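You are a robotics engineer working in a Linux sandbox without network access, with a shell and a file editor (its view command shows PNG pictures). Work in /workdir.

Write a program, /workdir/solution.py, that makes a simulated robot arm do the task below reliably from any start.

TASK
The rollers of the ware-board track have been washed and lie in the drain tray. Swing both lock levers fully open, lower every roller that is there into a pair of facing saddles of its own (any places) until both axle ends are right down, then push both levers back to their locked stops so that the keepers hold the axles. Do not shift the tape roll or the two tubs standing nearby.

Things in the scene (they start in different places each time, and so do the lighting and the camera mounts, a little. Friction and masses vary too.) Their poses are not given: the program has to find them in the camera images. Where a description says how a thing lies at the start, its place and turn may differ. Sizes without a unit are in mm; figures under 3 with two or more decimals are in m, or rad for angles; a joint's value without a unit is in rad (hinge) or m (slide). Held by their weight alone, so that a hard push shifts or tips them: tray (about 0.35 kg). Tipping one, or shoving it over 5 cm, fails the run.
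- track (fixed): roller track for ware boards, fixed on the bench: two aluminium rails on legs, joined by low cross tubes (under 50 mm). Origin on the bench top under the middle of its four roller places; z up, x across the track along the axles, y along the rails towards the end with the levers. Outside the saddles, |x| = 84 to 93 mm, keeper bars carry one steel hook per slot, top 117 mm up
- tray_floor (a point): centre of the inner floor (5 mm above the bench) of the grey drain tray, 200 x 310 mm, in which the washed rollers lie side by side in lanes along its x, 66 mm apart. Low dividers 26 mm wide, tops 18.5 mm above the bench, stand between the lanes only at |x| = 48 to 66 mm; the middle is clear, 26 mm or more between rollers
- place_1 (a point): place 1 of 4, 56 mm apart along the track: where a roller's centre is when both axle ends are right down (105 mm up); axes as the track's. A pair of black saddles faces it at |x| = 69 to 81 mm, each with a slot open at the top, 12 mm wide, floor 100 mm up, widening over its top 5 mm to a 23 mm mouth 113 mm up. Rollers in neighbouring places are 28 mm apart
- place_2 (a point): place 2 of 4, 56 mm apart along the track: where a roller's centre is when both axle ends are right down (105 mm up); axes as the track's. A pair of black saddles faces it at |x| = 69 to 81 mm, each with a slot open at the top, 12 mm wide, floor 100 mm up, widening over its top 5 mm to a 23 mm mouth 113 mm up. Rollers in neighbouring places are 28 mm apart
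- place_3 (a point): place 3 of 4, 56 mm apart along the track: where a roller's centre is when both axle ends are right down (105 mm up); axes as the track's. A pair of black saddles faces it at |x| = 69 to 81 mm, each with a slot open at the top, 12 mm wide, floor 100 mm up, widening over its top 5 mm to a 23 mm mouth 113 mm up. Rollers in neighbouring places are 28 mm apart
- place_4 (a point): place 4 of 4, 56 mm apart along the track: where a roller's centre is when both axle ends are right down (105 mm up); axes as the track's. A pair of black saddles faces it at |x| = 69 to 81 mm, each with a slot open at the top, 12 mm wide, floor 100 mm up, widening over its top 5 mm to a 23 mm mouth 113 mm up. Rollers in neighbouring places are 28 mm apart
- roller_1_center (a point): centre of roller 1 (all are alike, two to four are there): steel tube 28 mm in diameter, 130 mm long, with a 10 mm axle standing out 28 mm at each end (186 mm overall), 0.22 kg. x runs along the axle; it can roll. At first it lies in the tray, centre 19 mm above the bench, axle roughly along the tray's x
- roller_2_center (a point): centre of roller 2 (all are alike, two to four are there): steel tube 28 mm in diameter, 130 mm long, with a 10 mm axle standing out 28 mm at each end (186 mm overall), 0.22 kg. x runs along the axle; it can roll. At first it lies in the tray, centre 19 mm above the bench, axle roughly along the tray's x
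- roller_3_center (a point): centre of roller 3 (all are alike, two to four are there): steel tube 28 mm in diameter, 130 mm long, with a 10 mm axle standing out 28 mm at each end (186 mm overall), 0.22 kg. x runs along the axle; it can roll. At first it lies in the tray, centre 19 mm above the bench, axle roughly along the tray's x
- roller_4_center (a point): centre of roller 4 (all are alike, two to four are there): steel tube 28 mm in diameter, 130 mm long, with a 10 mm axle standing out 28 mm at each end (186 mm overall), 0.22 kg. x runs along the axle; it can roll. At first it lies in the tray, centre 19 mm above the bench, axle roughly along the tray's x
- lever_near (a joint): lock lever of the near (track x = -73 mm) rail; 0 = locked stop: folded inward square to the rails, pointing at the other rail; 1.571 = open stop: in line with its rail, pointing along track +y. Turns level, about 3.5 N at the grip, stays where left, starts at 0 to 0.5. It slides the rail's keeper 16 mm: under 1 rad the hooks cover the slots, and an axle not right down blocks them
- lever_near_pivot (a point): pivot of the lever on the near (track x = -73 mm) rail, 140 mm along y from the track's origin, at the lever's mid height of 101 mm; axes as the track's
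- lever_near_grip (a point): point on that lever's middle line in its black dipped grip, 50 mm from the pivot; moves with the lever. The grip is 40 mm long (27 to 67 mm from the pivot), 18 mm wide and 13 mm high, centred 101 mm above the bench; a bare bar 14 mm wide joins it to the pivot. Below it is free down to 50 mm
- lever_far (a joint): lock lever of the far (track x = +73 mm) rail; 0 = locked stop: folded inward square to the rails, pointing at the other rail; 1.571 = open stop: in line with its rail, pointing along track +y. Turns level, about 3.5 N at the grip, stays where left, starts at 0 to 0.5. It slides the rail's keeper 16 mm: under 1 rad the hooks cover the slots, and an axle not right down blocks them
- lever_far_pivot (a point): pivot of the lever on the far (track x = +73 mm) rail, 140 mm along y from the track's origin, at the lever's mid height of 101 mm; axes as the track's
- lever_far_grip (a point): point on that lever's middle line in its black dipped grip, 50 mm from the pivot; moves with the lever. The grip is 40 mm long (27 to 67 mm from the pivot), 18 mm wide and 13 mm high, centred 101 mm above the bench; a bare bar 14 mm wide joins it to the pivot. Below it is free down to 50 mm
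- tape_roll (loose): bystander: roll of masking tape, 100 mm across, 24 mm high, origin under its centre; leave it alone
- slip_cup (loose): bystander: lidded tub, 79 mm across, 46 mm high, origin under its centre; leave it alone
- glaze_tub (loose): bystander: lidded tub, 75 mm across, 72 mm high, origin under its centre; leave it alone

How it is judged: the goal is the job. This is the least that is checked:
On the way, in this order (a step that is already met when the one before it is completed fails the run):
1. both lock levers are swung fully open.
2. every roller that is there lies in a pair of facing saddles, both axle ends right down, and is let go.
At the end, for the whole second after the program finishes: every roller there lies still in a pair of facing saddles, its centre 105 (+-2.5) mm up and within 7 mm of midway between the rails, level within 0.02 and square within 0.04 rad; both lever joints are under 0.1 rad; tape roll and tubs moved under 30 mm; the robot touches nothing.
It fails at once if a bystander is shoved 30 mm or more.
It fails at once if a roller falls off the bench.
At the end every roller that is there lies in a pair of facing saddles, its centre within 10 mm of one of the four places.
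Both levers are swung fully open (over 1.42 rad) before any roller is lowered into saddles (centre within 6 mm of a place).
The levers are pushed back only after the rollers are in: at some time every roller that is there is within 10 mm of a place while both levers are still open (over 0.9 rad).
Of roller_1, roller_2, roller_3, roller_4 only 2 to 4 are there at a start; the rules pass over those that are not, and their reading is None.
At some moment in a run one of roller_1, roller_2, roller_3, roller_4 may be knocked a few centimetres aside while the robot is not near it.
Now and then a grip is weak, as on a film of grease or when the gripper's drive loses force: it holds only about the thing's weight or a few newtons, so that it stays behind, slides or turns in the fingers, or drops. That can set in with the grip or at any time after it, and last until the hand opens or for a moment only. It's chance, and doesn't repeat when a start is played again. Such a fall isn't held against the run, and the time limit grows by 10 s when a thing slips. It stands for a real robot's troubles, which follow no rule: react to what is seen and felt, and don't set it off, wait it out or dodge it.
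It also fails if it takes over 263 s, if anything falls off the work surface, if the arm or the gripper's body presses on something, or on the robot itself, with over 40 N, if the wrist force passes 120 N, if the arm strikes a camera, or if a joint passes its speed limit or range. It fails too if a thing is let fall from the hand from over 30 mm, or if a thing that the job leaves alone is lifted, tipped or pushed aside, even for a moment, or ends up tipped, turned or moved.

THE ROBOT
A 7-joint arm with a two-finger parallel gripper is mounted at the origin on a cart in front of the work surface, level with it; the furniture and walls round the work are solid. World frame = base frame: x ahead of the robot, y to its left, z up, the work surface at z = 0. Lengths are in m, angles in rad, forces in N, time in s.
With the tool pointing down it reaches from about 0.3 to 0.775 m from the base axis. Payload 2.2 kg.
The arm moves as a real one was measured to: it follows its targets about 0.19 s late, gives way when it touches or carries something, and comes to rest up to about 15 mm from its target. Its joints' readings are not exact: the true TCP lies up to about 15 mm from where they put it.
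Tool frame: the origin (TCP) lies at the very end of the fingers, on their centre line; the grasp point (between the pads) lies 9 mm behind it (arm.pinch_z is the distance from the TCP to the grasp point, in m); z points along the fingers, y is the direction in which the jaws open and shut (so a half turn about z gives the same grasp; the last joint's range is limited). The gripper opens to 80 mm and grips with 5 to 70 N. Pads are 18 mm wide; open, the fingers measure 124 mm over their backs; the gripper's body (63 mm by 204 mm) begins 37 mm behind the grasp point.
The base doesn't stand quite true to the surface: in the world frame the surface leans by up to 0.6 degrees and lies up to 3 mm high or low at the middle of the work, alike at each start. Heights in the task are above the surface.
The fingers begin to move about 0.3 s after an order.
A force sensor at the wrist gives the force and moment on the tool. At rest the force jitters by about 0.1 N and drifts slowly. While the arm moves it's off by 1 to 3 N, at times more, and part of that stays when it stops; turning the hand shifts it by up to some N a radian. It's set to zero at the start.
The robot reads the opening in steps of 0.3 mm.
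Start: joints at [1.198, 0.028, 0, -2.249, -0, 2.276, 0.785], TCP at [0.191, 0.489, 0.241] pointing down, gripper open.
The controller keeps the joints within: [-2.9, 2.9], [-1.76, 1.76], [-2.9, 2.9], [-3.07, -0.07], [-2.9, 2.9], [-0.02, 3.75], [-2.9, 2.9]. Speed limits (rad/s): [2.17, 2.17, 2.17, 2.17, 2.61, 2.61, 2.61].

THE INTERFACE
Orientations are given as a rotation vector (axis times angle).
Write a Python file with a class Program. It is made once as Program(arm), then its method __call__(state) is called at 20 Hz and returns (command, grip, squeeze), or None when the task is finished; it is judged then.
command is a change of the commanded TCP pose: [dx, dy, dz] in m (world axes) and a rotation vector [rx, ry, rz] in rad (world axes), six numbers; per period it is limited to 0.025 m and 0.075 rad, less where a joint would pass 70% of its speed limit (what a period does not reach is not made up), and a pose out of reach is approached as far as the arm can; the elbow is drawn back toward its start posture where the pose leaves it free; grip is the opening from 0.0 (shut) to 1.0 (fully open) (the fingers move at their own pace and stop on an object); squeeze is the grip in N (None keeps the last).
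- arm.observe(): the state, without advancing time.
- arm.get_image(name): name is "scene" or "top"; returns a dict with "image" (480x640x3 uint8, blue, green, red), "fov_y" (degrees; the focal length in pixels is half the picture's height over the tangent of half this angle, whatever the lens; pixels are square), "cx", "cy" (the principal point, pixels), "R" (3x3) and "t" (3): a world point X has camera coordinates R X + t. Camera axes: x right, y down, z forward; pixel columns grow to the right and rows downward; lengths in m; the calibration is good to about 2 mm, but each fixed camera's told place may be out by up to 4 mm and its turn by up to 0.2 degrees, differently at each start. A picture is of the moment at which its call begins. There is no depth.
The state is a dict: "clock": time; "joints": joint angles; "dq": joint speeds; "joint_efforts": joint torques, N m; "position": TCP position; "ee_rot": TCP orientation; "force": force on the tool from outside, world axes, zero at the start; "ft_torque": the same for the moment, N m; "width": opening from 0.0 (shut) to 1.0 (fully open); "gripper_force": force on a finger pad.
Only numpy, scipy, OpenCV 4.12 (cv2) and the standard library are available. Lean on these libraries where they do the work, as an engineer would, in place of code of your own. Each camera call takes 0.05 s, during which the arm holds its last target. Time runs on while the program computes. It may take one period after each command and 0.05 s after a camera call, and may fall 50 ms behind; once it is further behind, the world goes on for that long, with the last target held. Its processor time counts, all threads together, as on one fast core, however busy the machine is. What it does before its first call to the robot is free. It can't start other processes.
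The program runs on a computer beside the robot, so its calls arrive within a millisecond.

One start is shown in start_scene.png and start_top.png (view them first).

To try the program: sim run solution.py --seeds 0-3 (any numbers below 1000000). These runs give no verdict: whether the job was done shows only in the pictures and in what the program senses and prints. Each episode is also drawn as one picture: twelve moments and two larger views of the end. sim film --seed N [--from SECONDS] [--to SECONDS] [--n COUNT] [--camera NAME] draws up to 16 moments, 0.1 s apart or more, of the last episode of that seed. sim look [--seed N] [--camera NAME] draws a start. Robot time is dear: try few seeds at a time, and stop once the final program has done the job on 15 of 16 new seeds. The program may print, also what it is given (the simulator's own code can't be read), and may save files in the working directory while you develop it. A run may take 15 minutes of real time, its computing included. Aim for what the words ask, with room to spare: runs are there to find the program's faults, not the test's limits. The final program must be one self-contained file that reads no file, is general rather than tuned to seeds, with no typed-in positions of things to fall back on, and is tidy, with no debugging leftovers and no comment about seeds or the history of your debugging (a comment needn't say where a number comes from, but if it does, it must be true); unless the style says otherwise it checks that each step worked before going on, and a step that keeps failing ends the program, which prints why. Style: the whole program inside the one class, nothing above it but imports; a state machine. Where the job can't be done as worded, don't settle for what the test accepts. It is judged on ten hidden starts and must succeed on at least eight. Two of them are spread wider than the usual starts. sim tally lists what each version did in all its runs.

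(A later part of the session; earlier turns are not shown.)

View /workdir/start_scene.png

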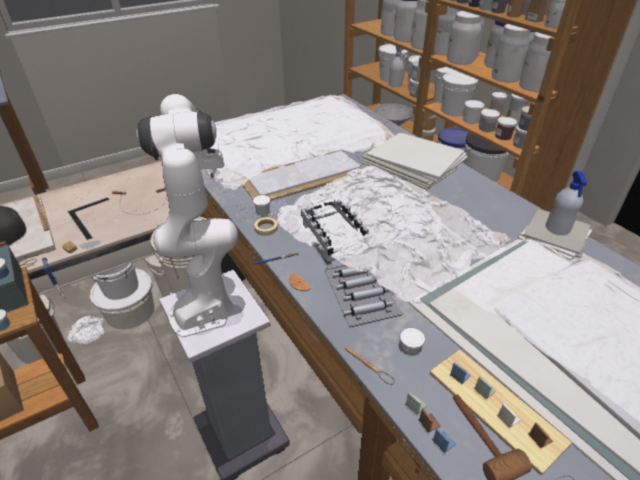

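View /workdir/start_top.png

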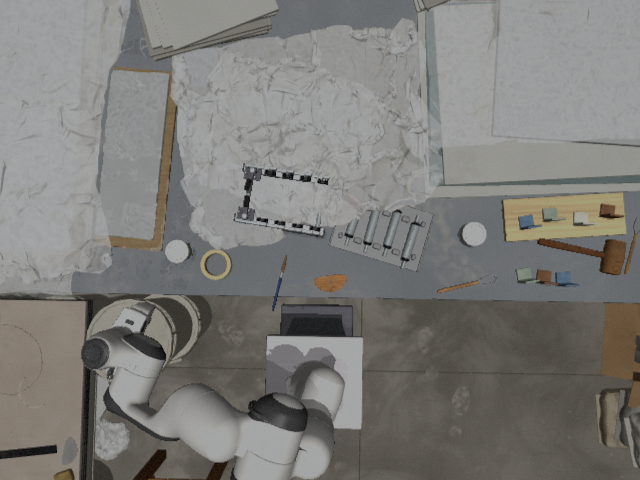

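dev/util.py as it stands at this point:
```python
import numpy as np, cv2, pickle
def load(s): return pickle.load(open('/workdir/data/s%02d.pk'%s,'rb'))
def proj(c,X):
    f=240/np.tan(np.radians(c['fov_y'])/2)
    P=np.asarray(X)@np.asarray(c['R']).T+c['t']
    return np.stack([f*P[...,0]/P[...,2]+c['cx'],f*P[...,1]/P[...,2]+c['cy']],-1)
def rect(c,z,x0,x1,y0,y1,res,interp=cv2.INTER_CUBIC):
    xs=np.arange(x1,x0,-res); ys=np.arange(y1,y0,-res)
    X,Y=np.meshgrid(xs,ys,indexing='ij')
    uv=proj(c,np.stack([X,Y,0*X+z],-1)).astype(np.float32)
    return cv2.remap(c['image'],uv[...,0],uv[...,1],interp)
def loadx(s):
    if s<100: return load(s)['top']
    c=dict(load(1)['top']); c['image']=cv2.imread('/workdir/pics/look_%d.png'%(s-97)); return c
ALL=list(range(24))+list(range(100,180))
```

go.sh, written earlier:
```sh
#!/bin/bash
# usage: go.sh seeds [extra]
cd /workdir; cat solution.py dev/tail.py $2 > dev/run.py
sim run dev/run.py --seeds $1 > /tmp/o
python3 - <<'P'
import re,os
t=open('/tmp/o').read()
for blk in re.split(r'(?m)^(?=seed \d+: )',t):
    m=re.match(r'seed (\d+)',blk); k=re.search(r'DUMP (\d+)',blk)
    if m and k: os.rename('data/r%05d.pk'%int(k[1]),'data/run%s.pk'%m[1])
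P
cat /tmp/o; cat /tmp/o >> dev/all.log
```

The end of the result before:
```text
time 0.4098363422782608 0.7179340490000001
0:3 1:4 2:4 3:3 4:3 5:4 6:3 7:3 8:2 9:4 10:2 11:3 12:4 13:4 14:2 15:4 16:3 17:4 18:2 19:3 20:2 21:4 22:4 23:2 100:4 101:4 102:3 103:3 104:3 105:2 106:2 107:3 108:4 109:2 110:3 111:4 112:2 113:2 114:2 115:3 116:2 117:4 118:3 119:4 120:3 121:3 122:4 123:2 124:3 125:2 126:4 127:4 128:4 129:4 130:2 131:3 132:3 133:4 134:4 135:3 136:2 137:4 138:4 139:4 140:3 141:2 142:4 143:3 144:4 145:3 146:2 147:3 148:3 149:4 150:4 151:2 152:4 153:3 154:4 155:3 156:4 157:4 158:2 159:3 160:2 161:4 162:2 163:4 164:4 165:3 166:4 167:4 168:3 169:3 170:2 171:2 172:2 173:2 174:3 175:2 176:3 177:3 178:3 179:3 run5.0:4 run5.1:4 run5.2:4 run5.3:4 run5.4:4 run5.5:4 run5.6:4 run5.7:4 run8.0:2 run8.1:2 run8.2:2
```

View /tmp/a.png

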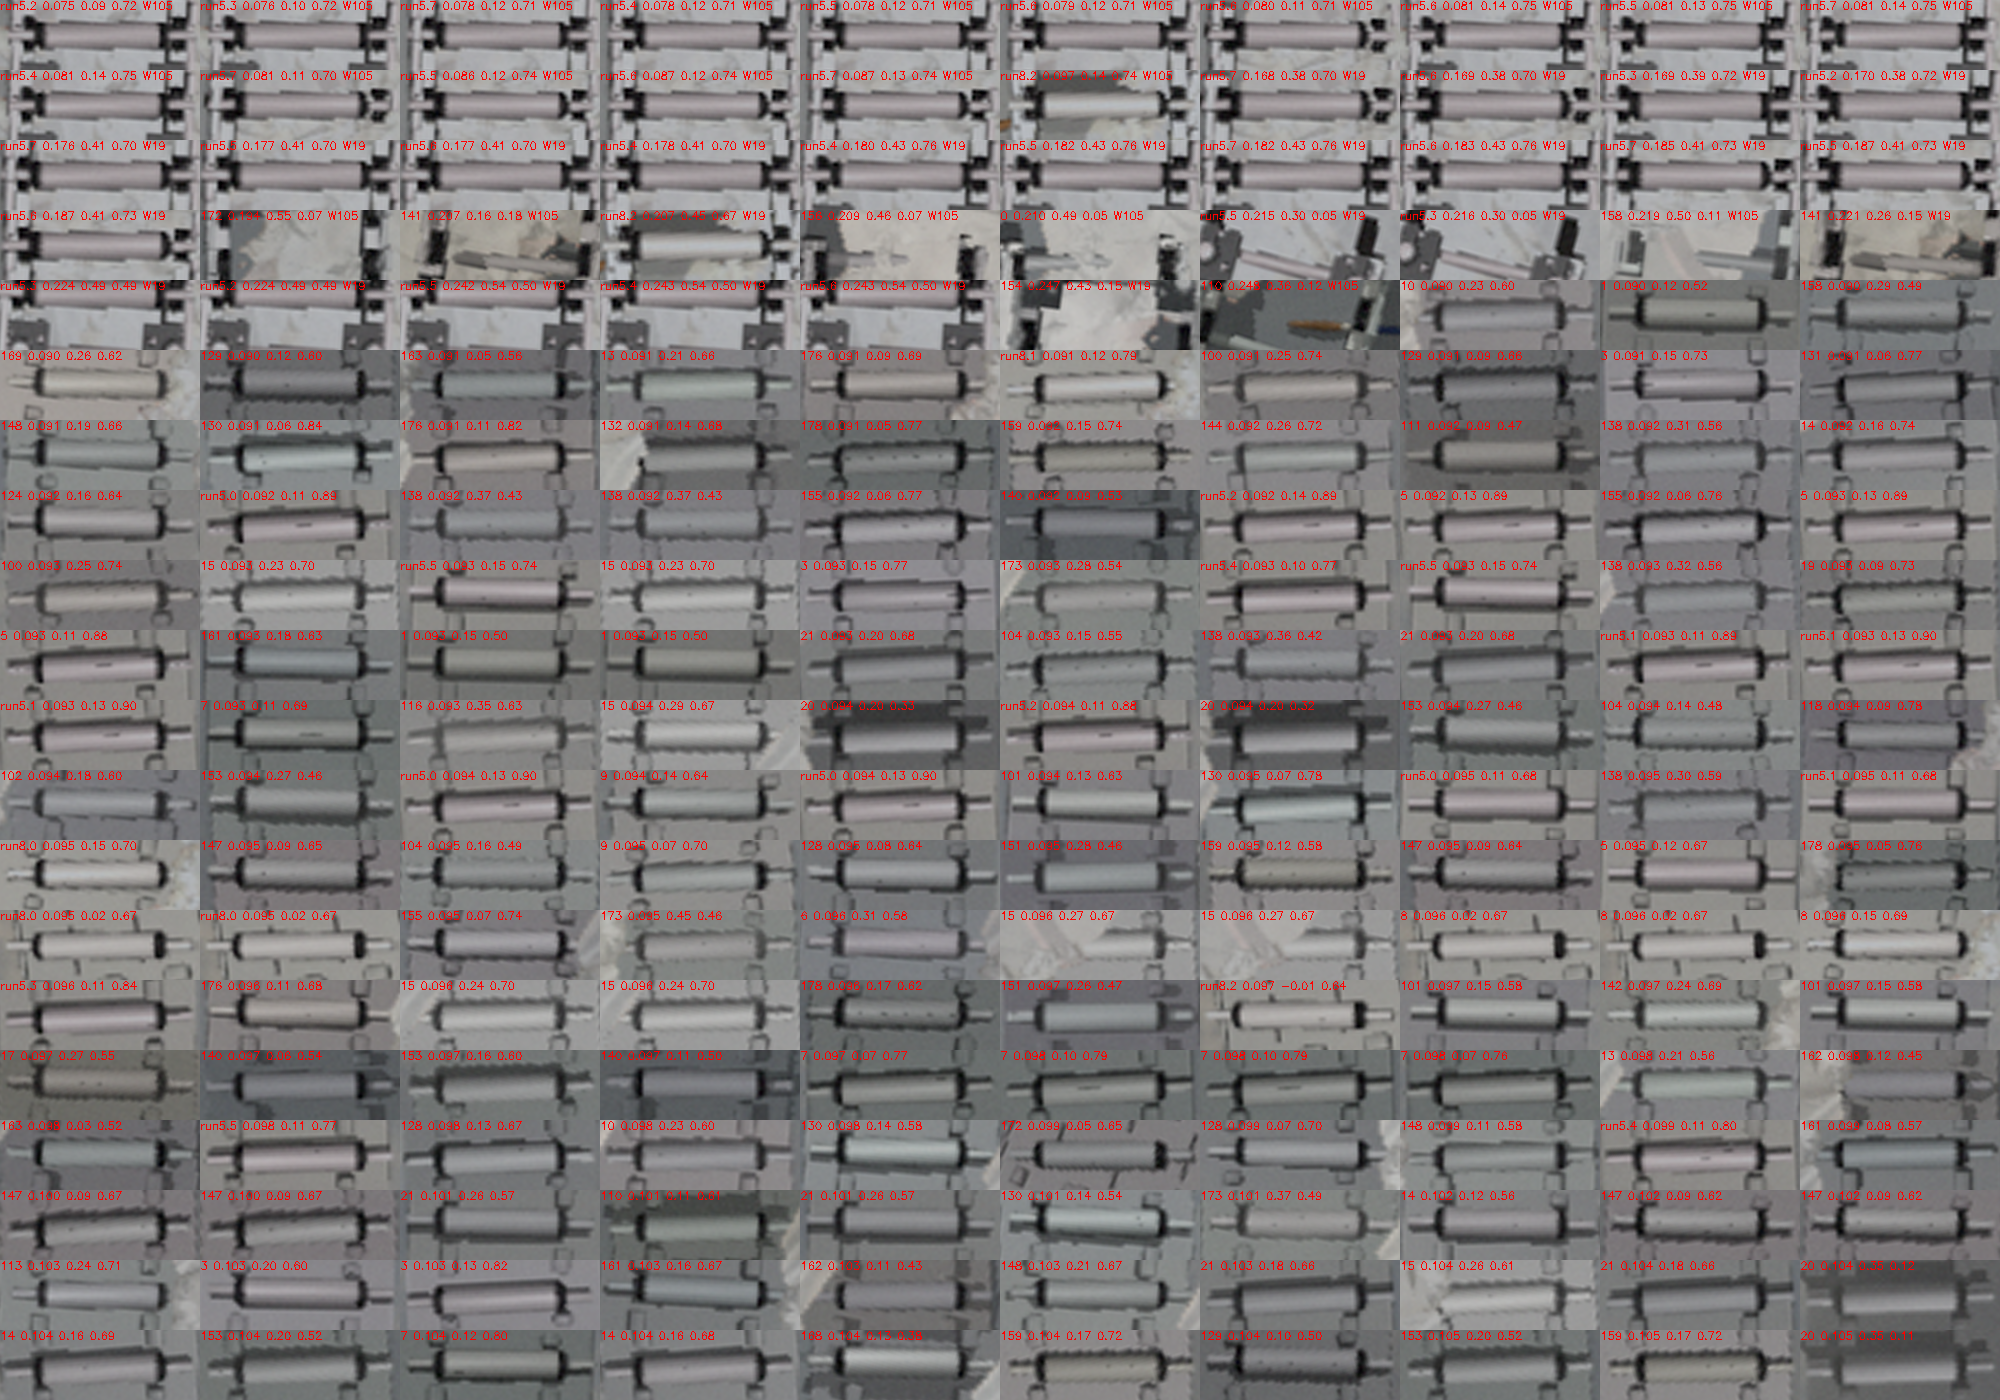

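```bash
cd /workdir/dev; cat > marg.py <<'E'
from util import *
O=pickle.load(open('/tmp/tv.pk','rb')); T=[];Fa=[]
for o in O:
    for c,y in o[2]:
        m=[f for f,im in o[4] if np.linalg.norm((f[5]-c)[:2])<.022]
        b=min(m,key=lambda f:f[0]); T.append((round(b[0],3),round(b[2],2),round(b[3],2),o[0],b[4]))
    for f,im in o[4]:
        if all(np.linalg.norm((f[5]-c)[:2])>.03 for c,y in o[2]): Fa.append((round(f[0],3),round(f[2],2),round(f[3],2),o[0],f[4]))
p=lambda L:print(' | '.join('%.3f %.2f %.2f %s %d'%t for t in L),'\n')
p(sorted(T)[-10:]); p(sorted(T,key=lambda t:t[1])[-6:]); p(sorted(T,key=lambda t:t[2])[:6]); p(sorted(Fa)[:15])
E
python3 marg.py; cd ..; time dev/go.sh 0,8,9,15 dev/probe.py
```

```text
0.102 0.12 0.56 14 0 | 0.103 0.11 0.43 162 0 | 0.103 0.20 0.60 3 0 | 0.104 0.26 0.61 15 0 | 0.104 0.35 0.12 20 0 | 0.106 0.30 0.56 158 0 | 0.108 0.09 0.69 179 0 | 0.112 0.27 0.65 146 0 | 0.113 0.23 0.50 146 0 | 0.116 0.20 0.58 153 0 

0.080 0.34 0.59 134 0 | 0.104 0.35 0.12 20 0 | 0.093 0.35 0.63 116 0 | 0.071 0.35 0.63 122 0 | 0.093 0.36 0.42 138 0 | 0.095 0.45 0.46 173 0 

0.104 0.35 0.12 20 0 | 0.094 0.20 0.33 20 0 | 0.072 0.15 0.34 177 0 | 0.082 0.13 0.35 168 0 | 0.089 0.05 0.37 168 0 | 0.085 0.11 0.37 177 0 

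0.154 0.48 0.16 146 0 | 0.158 0.47 0.08 21 0 | 0.161 0.53 0.28 11 0 | 0.166 0.54 0.13 163 0 | 0.185 0.28 0.52 153 0 | 0.186 0.45 0.07 130 0 | 0.189 0.45 0.24 153 0 | 0.194 0.55 0.07 172 1 | 0.197 0.41 0.06 run5.1 0 | 0.199 0.41 0.09 147 0 | 0.199 0.41 0.09 147 0 | 0.202 0.39 0.58 21 0 | 0.202 0.46 0.12 130 0 | 0.207 0.16 0.18 141 1 | 0.209 0.43 0.06 155 0 

seed 0: ran (117.75 s, 4.1 s of it while the program computed)
  peaks (forces smoothed over 0.04 s; joint_speed as a share of its limit): {'wrist_N': 17.12, 'joint_speed': 0.58}
  printed:
    0.1 track [0.5779 0.1215 0.    ] -0.1451 {-1: 0.5199999999999997, 1: 0.5399999999999997} 3
    3.0 wrist [ 0.0021 -0.0007] -0.582
    4.7 wrist [ 0.0019 -0.0005] -0.5892
    9.5 swing -1 0.0 0.0018 [-0.0247  0.1602  0.096 ] [-1.2372 10.5772 -4.5724]
    9.9 gauge [ 0.0024  0.0011 -0.0052] [ 0.0019 -0.0005  0.    ]
    15.4 swing -1 1.5708 -0.0076 [-0.0479  0.1944  0.0959] [11.9482  9.0638 -5.0687]
    21.6 swing 1 1.5708 0.0078 [0.0633 0.1881 0.098 ] [-11.2931   0.3397   1.8941]
    22.1 unlock [array([ 0.0075, -0.0011, -0.    ]), array([ 0.0077, -0.0011,  0.    ])] [-0.0052  0.0022 -0.0052] [-0.0071  0.0026 -0.0052]
    24.7 inspect {-1: 1.5399999999999991, 1: 1.589999999999999} set() [array([-0.0031, -0.2729,  0.019 ,  0.4687]), array([-0.0497, -0.2264,  0.019 ,  0.4738]), array([ 0.0491, -0.3894,  0.019 ,  0.4635])]
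    24.7 plan {'cost': 6.3084314074005405, 'roller': (array([ 0.496 , -0.0954,  0.019 ]), 0.3286310572320821), 'shift': -0.009999999999999998, 'tilt': 0.0, 'opening': 0.046} 2
    27.7 wrist [0.0005 0.0009] -0.519
    29.7 top 0.0009 [-0.0014  0.0013  0.    ]
    32.3 straddle 0.0113 [-0.0001 -0.0002 -0.0113] [ 0.1211  0.0315 -0.2535]
    33.0 closed 0.0269 [ 0.0005 -0.     -0.0115] [ 0.0096 -0.     -0.0115]
    33.8 s: a roller slipped from the fingers; trying again
    36.0 inspect {-1: 1.5399999999999991, 1: 1.589999999999999} set() [array([-0.0032, -0.2729,  0.019 ,  0.469 ]), array([ 0.0492, -0.3894,  0.019 ,  0.4629]), array([-0.0474, -0.2295,  0.019 ,  0.465 ])]
    36.0 plan {'cost': 6.258585677909673, 'roller': (array([ 0.4978, -0.0987,  0.019 ]), 0.3198258032804582), 'shift': -0.0049999999999999975, 'tilt': 0.0, 'opening': 0.046} 2
    39.1 wrist [0.0006 0.001 ] -0.5197
    41.1 top 0.001 [-0.0013  0.0015  0.    ]
    43.7 straddle 0.0114 [-0.0002 -0.0001 -0.0114] [-0.0956  0.0206  0.2046]
    44.3 closed 0.0269 [ 0.0006  0.0008 -0.0116] [ 0.0042  0.     -0.0116]
    49.3 seat [ 0.0008 -0.0011 -0.0008] [-1.1058 -2.2507  3.2763] [ 0.2811 -0.1812 -0.0327]
    52.8 PROBE [ 6.3313 -2.0532] mid 2.1391
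    56.3 inspect {-1: 1.5399999999999991, 1: 1.589999999999999} {2} [array([-0.003 , -0.2729,  0.019 ,  0.4689]), array([ 0.0133, -0.4058,  0.019 ,  0.4935]), array([-0.0032,  0.0311,  0.105 ,  0.0053])]
    56.3 plan {'cost': 7.359595844790752, 'roller': (array([ 0.5354, -0.1481,  0.019 ]), 0.323718161828521), 'shift': -0.009999999999999998, 'tilt': 0.0, 'opening': 0.046} 1
    59.5 wrist [0.0007 0.0011] -0.5396
    61.5 top 0.0005 [-0.0012  0.0016  0.    ]
    64.1 straddle 0.0112 [-0.0003 -0.0001 -0.0112] [ 0.0095  0.5335 -0.1828]
    64.8 closed 0.0269 [ 0.0005 -0.0002 -0.0114] [ 0.0096 -0.     -0.0114]
    69.7 seat [ 0.0007 -0.0013 -0.0006] [-0.5364 -2.0661  2.798 ] [ 0.1818 -0.082  -0.0688]
    73.3 PROBE [ 7.1951 -1.1731] mid 3.011
    76.7 inspect {-1: 1.5399999999999991, 1: 1.589999999999999} {1, 2} [array([ 0.0133, -0.4056,  0.019 ,  0.494 ]), array([-0.0035, -0.0253,  0.105 ,  0.0035]), array([-0.0032,  0.0311,  0.105 ,  0.0047])]
    76.7 plan {'cost': 10.679991450658239, 'roller': (array([ 0.5324, -0.2818,  0.019 ]), 0.3488660624661455), 'shift': 0.010000000000000009, 'tilt': 0.0, 'opening': 0.046} 0
    80.1 wrist [0.0006 0.0017] -0.6098
    82.1 top 0.0001 [-0.0013  0.0021  0.    ]
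    84.7 straddle 0.0112 [-0.0004  0.0001 -0.0112] [-0.2607  0.0774 -0.2232]
    85.3 closed 0.0269 [ 0.0007 -0.0009 -0.0111] [-0.0103 -0.     -0.0111]
    90.1 seat [ 0.0015 -0.0022  0.0033] [ 0.8344 -2.3457  0.057 ] [ 0.1238  0.1378 -0.0435]
    91.6 pressed [ 0.0015 -0.0017 -0.0009]
    95.4 PROBE [9.8632 1.4895] mid 5.6764
    98.8 inspect {-1: 1.5399999999999991, 1: 1.589999999999999} {0, 1, 2} [array([-0.0035, -0.0253,  0.105 ,  0.0022]), array([-0.0031,  0.0311,  0.105 ,  0.0051]), array([-0.0036, -0.0808,  0.105 ,  0.0023])]
    106.0 swing -1 0.0 0.0006 [-0.0211  0.1614  0.0965] [ 3.4707 11.5508 -1.7668]
    112.8 swing 1 0.0 0.0017 [0.0221 0.1603 0.0982] [-3.3291 11.2122  3.1659]
    115.7 inspect {-1: 0.029999999999999943, 1: 0.039999999999999925} {0, 1, 2} [array([-0.0032,  0.031 ,  0.105 ,  0.0051]), array([-0.0035, -0.0253,  0.105 ,  0.0028]), array([-0.0037, -0.0807,  0.105 ,  0.0016])]
    3 rollers are seated and both levers are locked
    DUMP 7184
seed 8: ran (118.9 s, 3.7 s of it while the program computed)
  peaks (forces smoothed over 0.04 s; joint_speed as a share of its limit): {'wrist_N': 17.61, 'joint_speed': 0.64}
  printed:
    0.1 track [0.4756 0.1153 0.    ] 0.0831 {-1: 0.19999999999999982, 1: 0.18999999999999986} 2
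    2.6 wrist [-0.0018 -0.0018] -0.4789
    4.4 wrist [-0.0023 -0.0018] -0.4744
    8.8 swing -1 0.0 0.002 [-0.0245  0.16    0.0965] [ 1.32   11.5944 -3.6727]
    9.2 gauge [-0.0019  0.0002 -0.0038] [-0.0023 -0.0018  0.    ]
    14.9 swing -1 1.5708 -0.0047 [-0.0508  0.1925  0.0969] [12.4843  8.6851 -7.4155]
    21.6 swing 1 1.5708 0.0053 [0.0608 0.1929 0.0966] [-11.3849   4.7125   0.1341]
    22.0 unlock [array([ 0.0047,  0.0004, -0.    ]), array([0.0053, 0.0004, 0.    ])] [-0.0069 -0.0002 -0.0038] [-0.0046  0.0015 -0.0038]
    24.3 inspect {-1: 1.5799999999999992, 1: 1.5599999999999992} set() [array([-0.0032, -0.2829,  0.019 , -0.2329]), array([-0.0682, -0.4475,  0.019 ,  1.5109])]
    24.3 plan {'cost': 7.232831869279283, 'roller': (array([ 0.4959, -0.1668,  0.019 ]), -0.14971012344999024), 'shift': 0.0, 'tilt': 0.0, 'opening': 0.046} 1
    27.3 wrist [-0.0034  0.0003] -0.4576
    29.3 top 0.0006 [-0.0011  0.0021  0.    ]
    31.9 straddle 0.0114 [-0.0003 -0.0001 -0.0114] [ 0.176  -0.1307 -0.3307]
    32.6 closed 0.0269 [ 0.0002 -0.0018 -0.0114] [-0.0004 -0.     -0.0114]
    37.7 seat [ 0.0009 -0.0017 -0.0008] [-0.6835 -2.8823  2.0766] [0.2137 0.0495 0.1052]
    40.9 PROBE [ 4.1958 -4.1725] mid 0.0116
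    44.1 inspect {-1: 1.5799999999999992, 1: 1.5599999999999992} {1} [array([-0.0679, -0.4454,  0.019 ,  1.5099]), array([-0.0044, -0.0257,  0.105 ,  0.0014])]
    44.1 plan {'cost': 11.721540804528324, 'roller': (array([ 0.4449, -0.3341,  0.019 ]), 1.5930652345646144), 'shift': 0.0, 'tilt': 0.0, 'opening': 0.046} 0
    48.2 wrist [-0.0031  0.0014] -0.4999
    50.2 top -0.0002 [-0.0007  0.0031  0.    ]
    52.4 straddle 0.0007 [-0.0043  0.003  -0.0007] [-6.6211  5.7204 25.1371]
    52.4 s: the fingers were stopped above the roller's middle; trying again
    55.8 inspect {-1: 1.5799999999999992, 1: 1.5599999999999992} {1} [array([-0.0666, -0.4457,  0.019 ,  1.5261]), array([-0.0044, -0.0256,  0.105 ,  0.0034])]
    55.8 plan {'cost': 12.58699841006726, 'roller': (array([ 0.4462, -0.3343,  0.019 ]), 1.6092935437001838), 'shift': 0.015000000000000006, 'tilt': 0.0, 'opening': 0.046} 0
    59.9 wrist [-0.0029  0.0009] -0.4848
    61.9 top -0.0001 [-0.0005  0.0027  0.    ]
    64.0 straddle 0.0007 [-0.004   0.0027 -0.0007] [-7.3657  6.1242 21.8915]
    64.0 s: the fingers were stopped above the roller's middle; trying again
    67.4 inspect {-1: 1.5799999999999992, 1: 1.5599999999999992} {1} [array([-0.065 , -0.4463,  0.019 ,  1.5211]), array([-0.0044, -0.0256,  0.105 ,  0.0025])]
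    67.4 plan {'cost': 12.970742615472862, 'roller': (array([ 0.4479, -0.3348,  0.019 ]), 1.6042729358831818), 'shift': -0.015, 'tilt': 0.0, 'opening': 0.046} 0
    71.6 wrist [-0.0026  0.0011] -0.4817
    73.5 top -0.0002 [-0.0003  0.0028  0.    ]
    75.7 straddle 0.0014 [-0.0038  0.0028 -0.0014] [-2.9745  2.3402  7.2218]
    75.7 s: the fingers were stopped above the roller's middle; trying again
    79.1 inspect {-1: 1.5799999999999992, 1: 1.5599999999999992} {1} [array([-0.0635, -0.4469,  0.019 ,  1.5247]), array([-0.0044, -0.0257,  0.105 ,  0.0022])]
    79.1 plan {'cost': 13.662057633270754, 'roller': (array([ 0.4494, -0.3353,  0.019 ]), 1.607821422510588), 'shift': -0.035, 'tilt': 0.0, 'opening': 0.046} 0
    83.3 wrist [-0.0028  0.001 ] -0.5001
    85.2 top -0.0002 [-0.0004  0.0028  0.    ]
    87.8 straddle 0.0113 [-0.0003  0.0002 -0.0113] [0.1684 0.0559 0.1847]
    88.5 closed 0.0269 [ 0.0004 -0.0004 -0.0113] [ 0.0354 -0.     -0.0113]
    94.5 seat [ 0.0011 -0.0028 -0.0009] [-1.5086 -2.4482  3.3383] [ 0.0996 -0.284  -0.1939]
    98.0 PROBE [ 7.7535 -0.3047] mid 3.7244
    101.0 inspect {-1: 1.5799999999999992, 1: 1.5599999999999992} {0, 1} [array([-0.0043, -0.082 ,  0.105 ,  0.0085]), array([-0.0044, -0.0257,  0.105 ,  0.0016])]
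    107.8 swing -1 0.0 0.0004 [-0.0217  0.1616  0.0964] [ 0.8818 10.8211 -2.2738]
    114.5 swing 1 0.0 0.0013 [0.0221 0.1607 0.0979] [-4.7074 11.7045  4.1528]
    117.1 inspect {-1: 0.00999999999999994, 1: 0.00999999999999994} {0, 1} [array([-0.0043, -0.0821,  0.105 ,  0.0074]), array([-0.0044, -0.0256,  0.105 ,  0.0024])]
    2 rollers are seated and both levers are locked
    DUMP 97447
seed 9: ran (126.96 s, 4.36 s of it while the program computed)
  peaks (forces smoothed over 0.04 s; joint_speed as a share of its limit): {'wrist_N': 15.89, 'joint_speed': 0.51}
  printed:
    0.1 track [0.5151 0.0815 0.    ] 0.0806 {-1: 0.35999999999999976, 1: 0.2599999999999998} 4
    2.7 wrist [0.0044 0.0007] -0.5316
    4.5 wrist [0.0039 0.0005] -0.5282
    9.2 swing -1 0.0 0.0023 [-0.0245  0.1597  0.0962] [-2.1493 10.9057 -0.8463]
    9.6 gauge [ 0.0042  0.003  -0.004 ] [0.0039 0.0005 0.    ]
    15.2 swing -1 1.5708 -0.0052 [-0.0503  0.1916  0.0971] [11.8186  7.2931 -5.7433]
    21.8 swing 1 1.5708 0.0056 [0.0611 0.1924 0.0967] [-11.1882   4.994    0.7285]
    22.2 unlock [array([ 0.0052,  0.0004, -0.    ]), array([0.0056, 0.0004, 0.    ])] [-0.0011  0.0026 -0.004 ] [-0.005  0.002 -0.004]
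    24.5 inspect {-1: 1.5799999999999992, 1: 1.5799999999999992} set() [array([-0.0915, -0.3358,  0.019 ,  0.063 ]), array([-0.0954, -0.2698,  0.019 ,  0.0757]), array([-0.0955, -0.4011,  0.019 ,  0.0668]), array([-0.0918, -0.469 ,  0.019 ,  0.0278])]
    24.5 plan {'cost': 7.33253741308845, 'roller': (array([ 0.4417, -0.1952,  0.019 ]), 0.15627274884470999), 'shift': 0.0, 'tilt': 0.0, 'opening': 0.046} 3
    27.7 wrist [0.0028 0.0028] -0.5186
    29.7 top 0.0003 [-0.0011  0.0023  0.    ]
    32.3 straddle 0.0113 [-0.0001 -0.0002 -0.0113] [-0.2789  0.3236 -0.4553]
    33.0 closed 0.0269 [ 0.0004 -0.0005 -0.0115] [-0.0003 -0.     -0.0115]
    38.2 seat [ 0.0007 -0.0013 -0.0005] [-0.9649 -2.2529  3.7652] [ 0.1652 -0.034   0.1116]
    41.9 PROBE [ 7.003  -1.3898] mid 2.8066
    45.2 inspect {-1: 1.5799999999999992, 1: 1.5799999999999992} {3} [array([-0.0915, -0.3359,  0.019 ,  0.0633]), array([-0.0036,  0.0859,  0.105 , -0.004 ]), array([-0.0956, -0.4011,  0.019 ,  0.0658]), array([-0.0918, -0.4709,  0.019 , -0.0045])]
    45.2 plan {'cost': 8.882374832559403, 'roller': (array([ 0.4509, -0.2607,  0.019 ]), 0.1439005958779822), 'shift': 0.0, 'tilt': 0.0, 'opening': 0.046} 2
    48.6 wrist [0.0029 0.0032] -0.5258
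    50.5 top 0.0 [-0.001   0.0027  0.    ]
    53.1 straddle 0.0113 [-0.0002 -0.0001 -0.0113] [0.1044 0.1148 0.0013]
    53.8 closed 0.0269 [ 0.0004 -0.0005 -0.0115] [-0.0003 -0.     -0.0115]
    59.1 seat [ 0.0007 -0.0016 -0.0007] [-0.9115 -1.8683  3.3935] [ 0.1594 -0.1065  0.1395]
    62.8 PROBE [ 7.471  -0.8581] mid 3.3065
    66.1 inspect {-1: 1.5699999999999992, 1: 1.5799999999999992} {2, 3} [array([-0.0036,  0.0859,  0.105 , -0.004 ]), array([-0.0955, -0.4011,  0.019 ,  0.066 ]), array([-0.0918, -0.4689,  0.019 ,  0.028 ]), array([-0.0033,  0.0311,  0.105 , -0.0005])]
    66.1 plan {'cost': 10.488013863987259, 'roller': (array([ 0.4522, -0.326 ,  0.019 ]), 0.14652368967052642), 'shift': 0.0, 'tilt': 0.0, 'opening': 0.046} 1
    69.6 wrist [0.0031 0.0032] -0.5766
    71.6 top -0.0002 [-0.0008  0.0027  0.    ]
    74.2 straddle 0.0121 [-0.0003  0.0007 -0.0121] [ 0.1147 -0.0076 -0.147 ]
    74.8 closed 0.0269 [ 0.0007 -0.0009 -0.0114] [-0.0005 -0.     -0.0114]
    80.5 seat [ 0.0009 -0.0021 -0.0009] [-1.4028 -2.6758  6.5782] [ 0.1357 -0.0304  0.247 ]
    84.2 PROBE [8.318  0.0429] mid 4.1805
    87.4 inspect {-1: 1.5699999999999992, 1: 1.5799999999999992} {1, 2, 3} [array([-0.0036,  0.0859,  0.105 , -0.0042]), array([-0.0918, -0.4689,  0.019 ,  0.0284]), array([-0.0033,  0.0311,  0.105 ,  0.0009]), array([-0.0038, -0.0268,  0.105 ,  0.0066])]
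    87.4 plan {'cost': 12.163550600548119, 'roller': (array([ 0.4614, -0.3934,  0.019 ]), 0.1089964487556867), 'shift': 0.0, 'tilt': 0.0, 'opening': 0.046} 0
    91.2 wrist [0.0031 0.0043] -0.5523
    93.2 top -0.0009 [-0.0008  0.0038  0.    ]
    95.8 straddle 0.0124 [-0.0003  0.0014 -0.0124] [ 0.057  -0.3934  0.3105]
    96.4 closed 0.0269 [ 0.0006 -0.001  -0.0114] [-0.0005 -0.     -0.0114]
    101.9 seat [ 0.0012 -0.003  -0.0005] [-0.6015 -2.3072  2.1551] [ 0.2023 -0.0922  0.1128]
    105.6 PROBE [8.6909 0.488 ] mid 4.5894
    108.8 inspect {-1: 1.5699999999999992, 1: 1.5799999999999992} {0, 1, 2, 3} [array([-0.0037,  0.0858,  0.105 , -0.0031]), array([-0.0033,  0.031 ,  0.105 ,  0.0005]), array([-0.0036, -0.0828,  0.105 , -0.002 ]), array([-0.0038, -0.0267,  0.105 ,  0.0055])]
    115.7 swing -1 0.0 0.0004 [-0.022   0.1616  0.0965] [-1.4166 10.2461  0.4172]
    122.4 swing 1 0.0 0.0014 [0.0217 0.1606 0.0976] [-5.0623 11.4581  3.7285]
    125.0 inspect {-1: 0.00999999999999994, 1: 0.019999999999999934} {0, 1, 2, 3} [array([-0.0036,  0.0859,  0.105 , -0.0031]), array([-0.0033,  0.0311,  0.105 ,  0.0007]), array([-0.0036, -0.0828,  0.105 , -0.0016]), array([-0.0038, -0.0268,  0.105 ,  0.0071])]
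    4 rollers are seated and both levers are locked
    DUMP 35279
seed 15: ran (125.02 s, 4.28 s of it while the program computed)
  peaks (forces smoothed over 0.04 s; joint_speed as a share of its limit): {'wrist_N': 18.38, 'joint_speed': 0.54}
  printed:
    0.1 track [0.4779 0.0873 0.    ] -0.1371 {-1: 0.18999999999999986, 1: 0.2799999999999998} 4
    3.1 wrist [-0.0025  0.0011] -0.3613
    4.8 wrist [-0.0026  0.0013] -0.3555
    9.2 swing -1 0.0 0.0028 [-0.0247  0.1592  0.0974] [-0.0655 10.3621 -0.9813]
    9.6 gauge [-0.0021  0.004  -0.0036] [-0.0026  0.0013  0.    ]
    15.3 swing -1 1.5708 -0.0057 [-0.0498  0.1942  0.0961] [12.7315  9.5379 -7.0717]
    21.8 swing 1 1.5708 0.0064 [0.0619 0.19   0.0973] [-10.8349   3.4602   1.0682]
    22.2 unlock [array([ 0.0057, -0.0008, -0.    ]), array([ 0.0064, -0.0009,  0.    ])] [-0.0081  0.0048 -0.0036] [-0.0054  0.0035 -0.0036]
    24.4 inspect {-1: 1.599999999999999, 1: 1.5599999999999992} set() [array([ 0.0607, -0.3997,  0.019 , -0.0949]), array([ 0.0806, -0.2039,  0.019 , -0.0791]), array([ 0.0708, -0.3355,  0.019 , -0.0973]), array([ 0.0736, -0.2704,  0.019 , -0.0544])]
    24.4 plan {'cost': 7.158870101849568, 'roller': (array([ 0.5139, -0.1906,  0.019 ]), -0.19142355880512052), 'shift': 0.0, 'tilt': 0.0, 'opening': 0.046} 3
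    27.8 wrist [-0.0028  0.0036] -0.3735
    29.8 top 0.0007 [-0.0002  0.0024  0.    ]
    32.4 straddle 0.0114 [-0.0003 -0.     -0.0114] [ 0.183   0.165  -0.2535]
    33.0 closed 0.0269 [ 0.0003 -0.0012 -0.0114] [-0.0005 -0.     -0.0114]
    38.4 seat [ 0.0011 -0.0014  0.0019] [-0.4396 -3.1867  6.5385] [0.2427 0.4352 0.5837]
    41.6 PROBE [ 3.4803 -4.5382] mid -0.5289
    44.9 inspect {-1: 1.599999999999999, 1: 1.5599999999999992} {3} [array([0.0035, 0.0837, 0.105 , 0.0008]), array([ 0.0607, -0.3997,  0.019 , -0.0954]), array([ 0.0805, -0.2039,  0.019 , -0.0793]), array([ 0.0708, -0.3354,  0.019 , -0.0987])]
    44.9 plan {'cost': 8.719793098617144, 'roller': (array([ 0.5022, -0.2546,  0.019 ]), -0.23576867160841064), 'shift': 0.0, 'tilt': 0.0, 'opening': 0.046} 2
    48.3 wrist [-0.0027  0.0038] -0.4002
    50.3 top 0.0001 [-0.0001  0.0025  0.    ]
    52.9 straddle 0.0112 [-0.0003 -0.     -0.0112] [ 0.1016  0.5205 -0.0159]
    53.5 closed 0.0269 [ 0.0002 -0.0011 -0.0113] [-0.0005 -0.     -0.0113]
    58.9 seat [ 0.0014 -0.0021 -0.0008] [-1.7389 -3.4508  5.7736] [0.1556 0.0517 0.3939]
    62.2 PROBE [ 5.1571 -3.1387] mid 1.0092
    65.4 inspect {-1: 1.599999999999999, 1: 1.5599999999999992} {2, 3} [array([0.0034, 0.0837, 0.105 , 0.0005]), array([ 0.0608, -0.3993,  0.019 , -0.094 ]), array([ 0.0805, -0.2035,  0.019 , -0.076 ]), array([-0.0044,  0.0278,  0.105 , -0.0054])]
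    65.4 plan {'cost': 10.226666512166354, 'roller': (array([ 0.4836, -0.3165,  0.019 ]), -0.2310510673779389), 'shift': 0.0, 'tilt': 0.0, 'opening': 0.046} 1
    69.0 wrist [-0.0025  0.0044] -0.3896
    70.9 top -0.0001 [0.0002 0.0031 0.    ]
    73.5 straddle 0.0112 [-0.0003  0.     -0.0112] [-0.0187 -0.1157  0.094 ]
    74.2 closed 0.0269 [ 0.0001 -0.0013 -0.0112] [-0.0004 -0.     -0.0112]
    79.6 seat [ 0.0015 -0.0024 -0.0009] [-1.4392 -2.7472  3.2572] [0.0933 0.0485 0.4023]
    82.9 PROBE [ 5.5192 -2.6702] mid 1.4245
    86.0 inspect {-1: 1.599999999999999, 1: 1.5599999999999992} {1, 2, 3} [array([0.0034, 0.0837, 0.105 , 0.0002]), array([-0.0043, -0.0283,  0.105 , -0.0137]), array([ 0.0805, -0.2018,  0.019 , -0.0669]), array([-0.0044,  0.0278,  0.105 , -0.0051])]
    86.0 plan {'cost': 17.822705058487134, 'roller': (array([ 0.5301, -0.1236,  0.019 ]), -0.20392467875870746), 'shift': -0.0049999999999999975, 'tilt': 0.3, 'opening': 0.046} 0
    89.1 wrist [-0.0035  0.0024] -0.2927
    91.0 top -0.0006 [-0.0008  0.0011  0.    ]
    93.6 straddle 0.0053 [-0.0013  0.0023 -0.0049] [-2.8003  0.0497  5.8079]
    94.3 closed 0.0269 [ 0.0033 -0.0016 -0.008 ] [ 0.0014 -0.     -0.0074]
    98.5 seat [ 0.0024 -0.0005  0.0145] [-1.9149 -2.0647  5.0923] [ 0.2663 -0.2536  0.0082]
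    101.0 seat [-0.0008 -0.0027  0.0014] [ 1.1697 -1.4159 -0.5597] [0.0224 0.1428 0.6584]
    103.8 PROBE [-0.2523 -8.5404] mid -4.3964
    106.9 inspect {-1: 1.609999999999999, 1: 1.5599999999999992} {0, 1, 2, 3} [array([0.0035, 0.0837, 0.105 , 0.0006]), array([-0.0043, -0.0844,  0.105 , -0.0164]), array([-0.0043, -0.0283,  0.105 , -0.0133]), array([-0.0044,  0.0279,  0.105 , -0.0056])]
    113.8 swing -1 0.0 0.0003 [-0.0211  0.1617  0.0965] [ 2.8181 10.9417 -2.5491]
    120.5 swing 1 0.0 0.0013 [0.022  0.1607 0.0978] [-4.3089 11.1781  3.1807]
    123.1 inspect {-1: -5.551115123125783e-17, 1: -5.551115123125783e-17} {0, 1, 2, 3} [array([0.0035, 0.0837, 0.105 , 0.0001]), array([-0.0043, -0.0844,  0.105 , -0.0164]), array([-0.0043, -0.0283,  0.105 , -0.0141]), array([-0.0044,  0.0279,  0.105 , -0.0054])]
    4 rollers are seated and both levers are locked
    DUMP 18656
seed 0 drawn, picture: /workdir/pics/film_38_0.png
seed 8 drawn, picture: /workdir/pics/film_38_8.png
seed 9 drawn, picture: /workdir/pics/film_38_9.png
seed 15 drawn, picture: /workdir/pics/film_38_15.png
4 run

real	2m24.841s
user	0m0.043s
sys	0m0.010s
```

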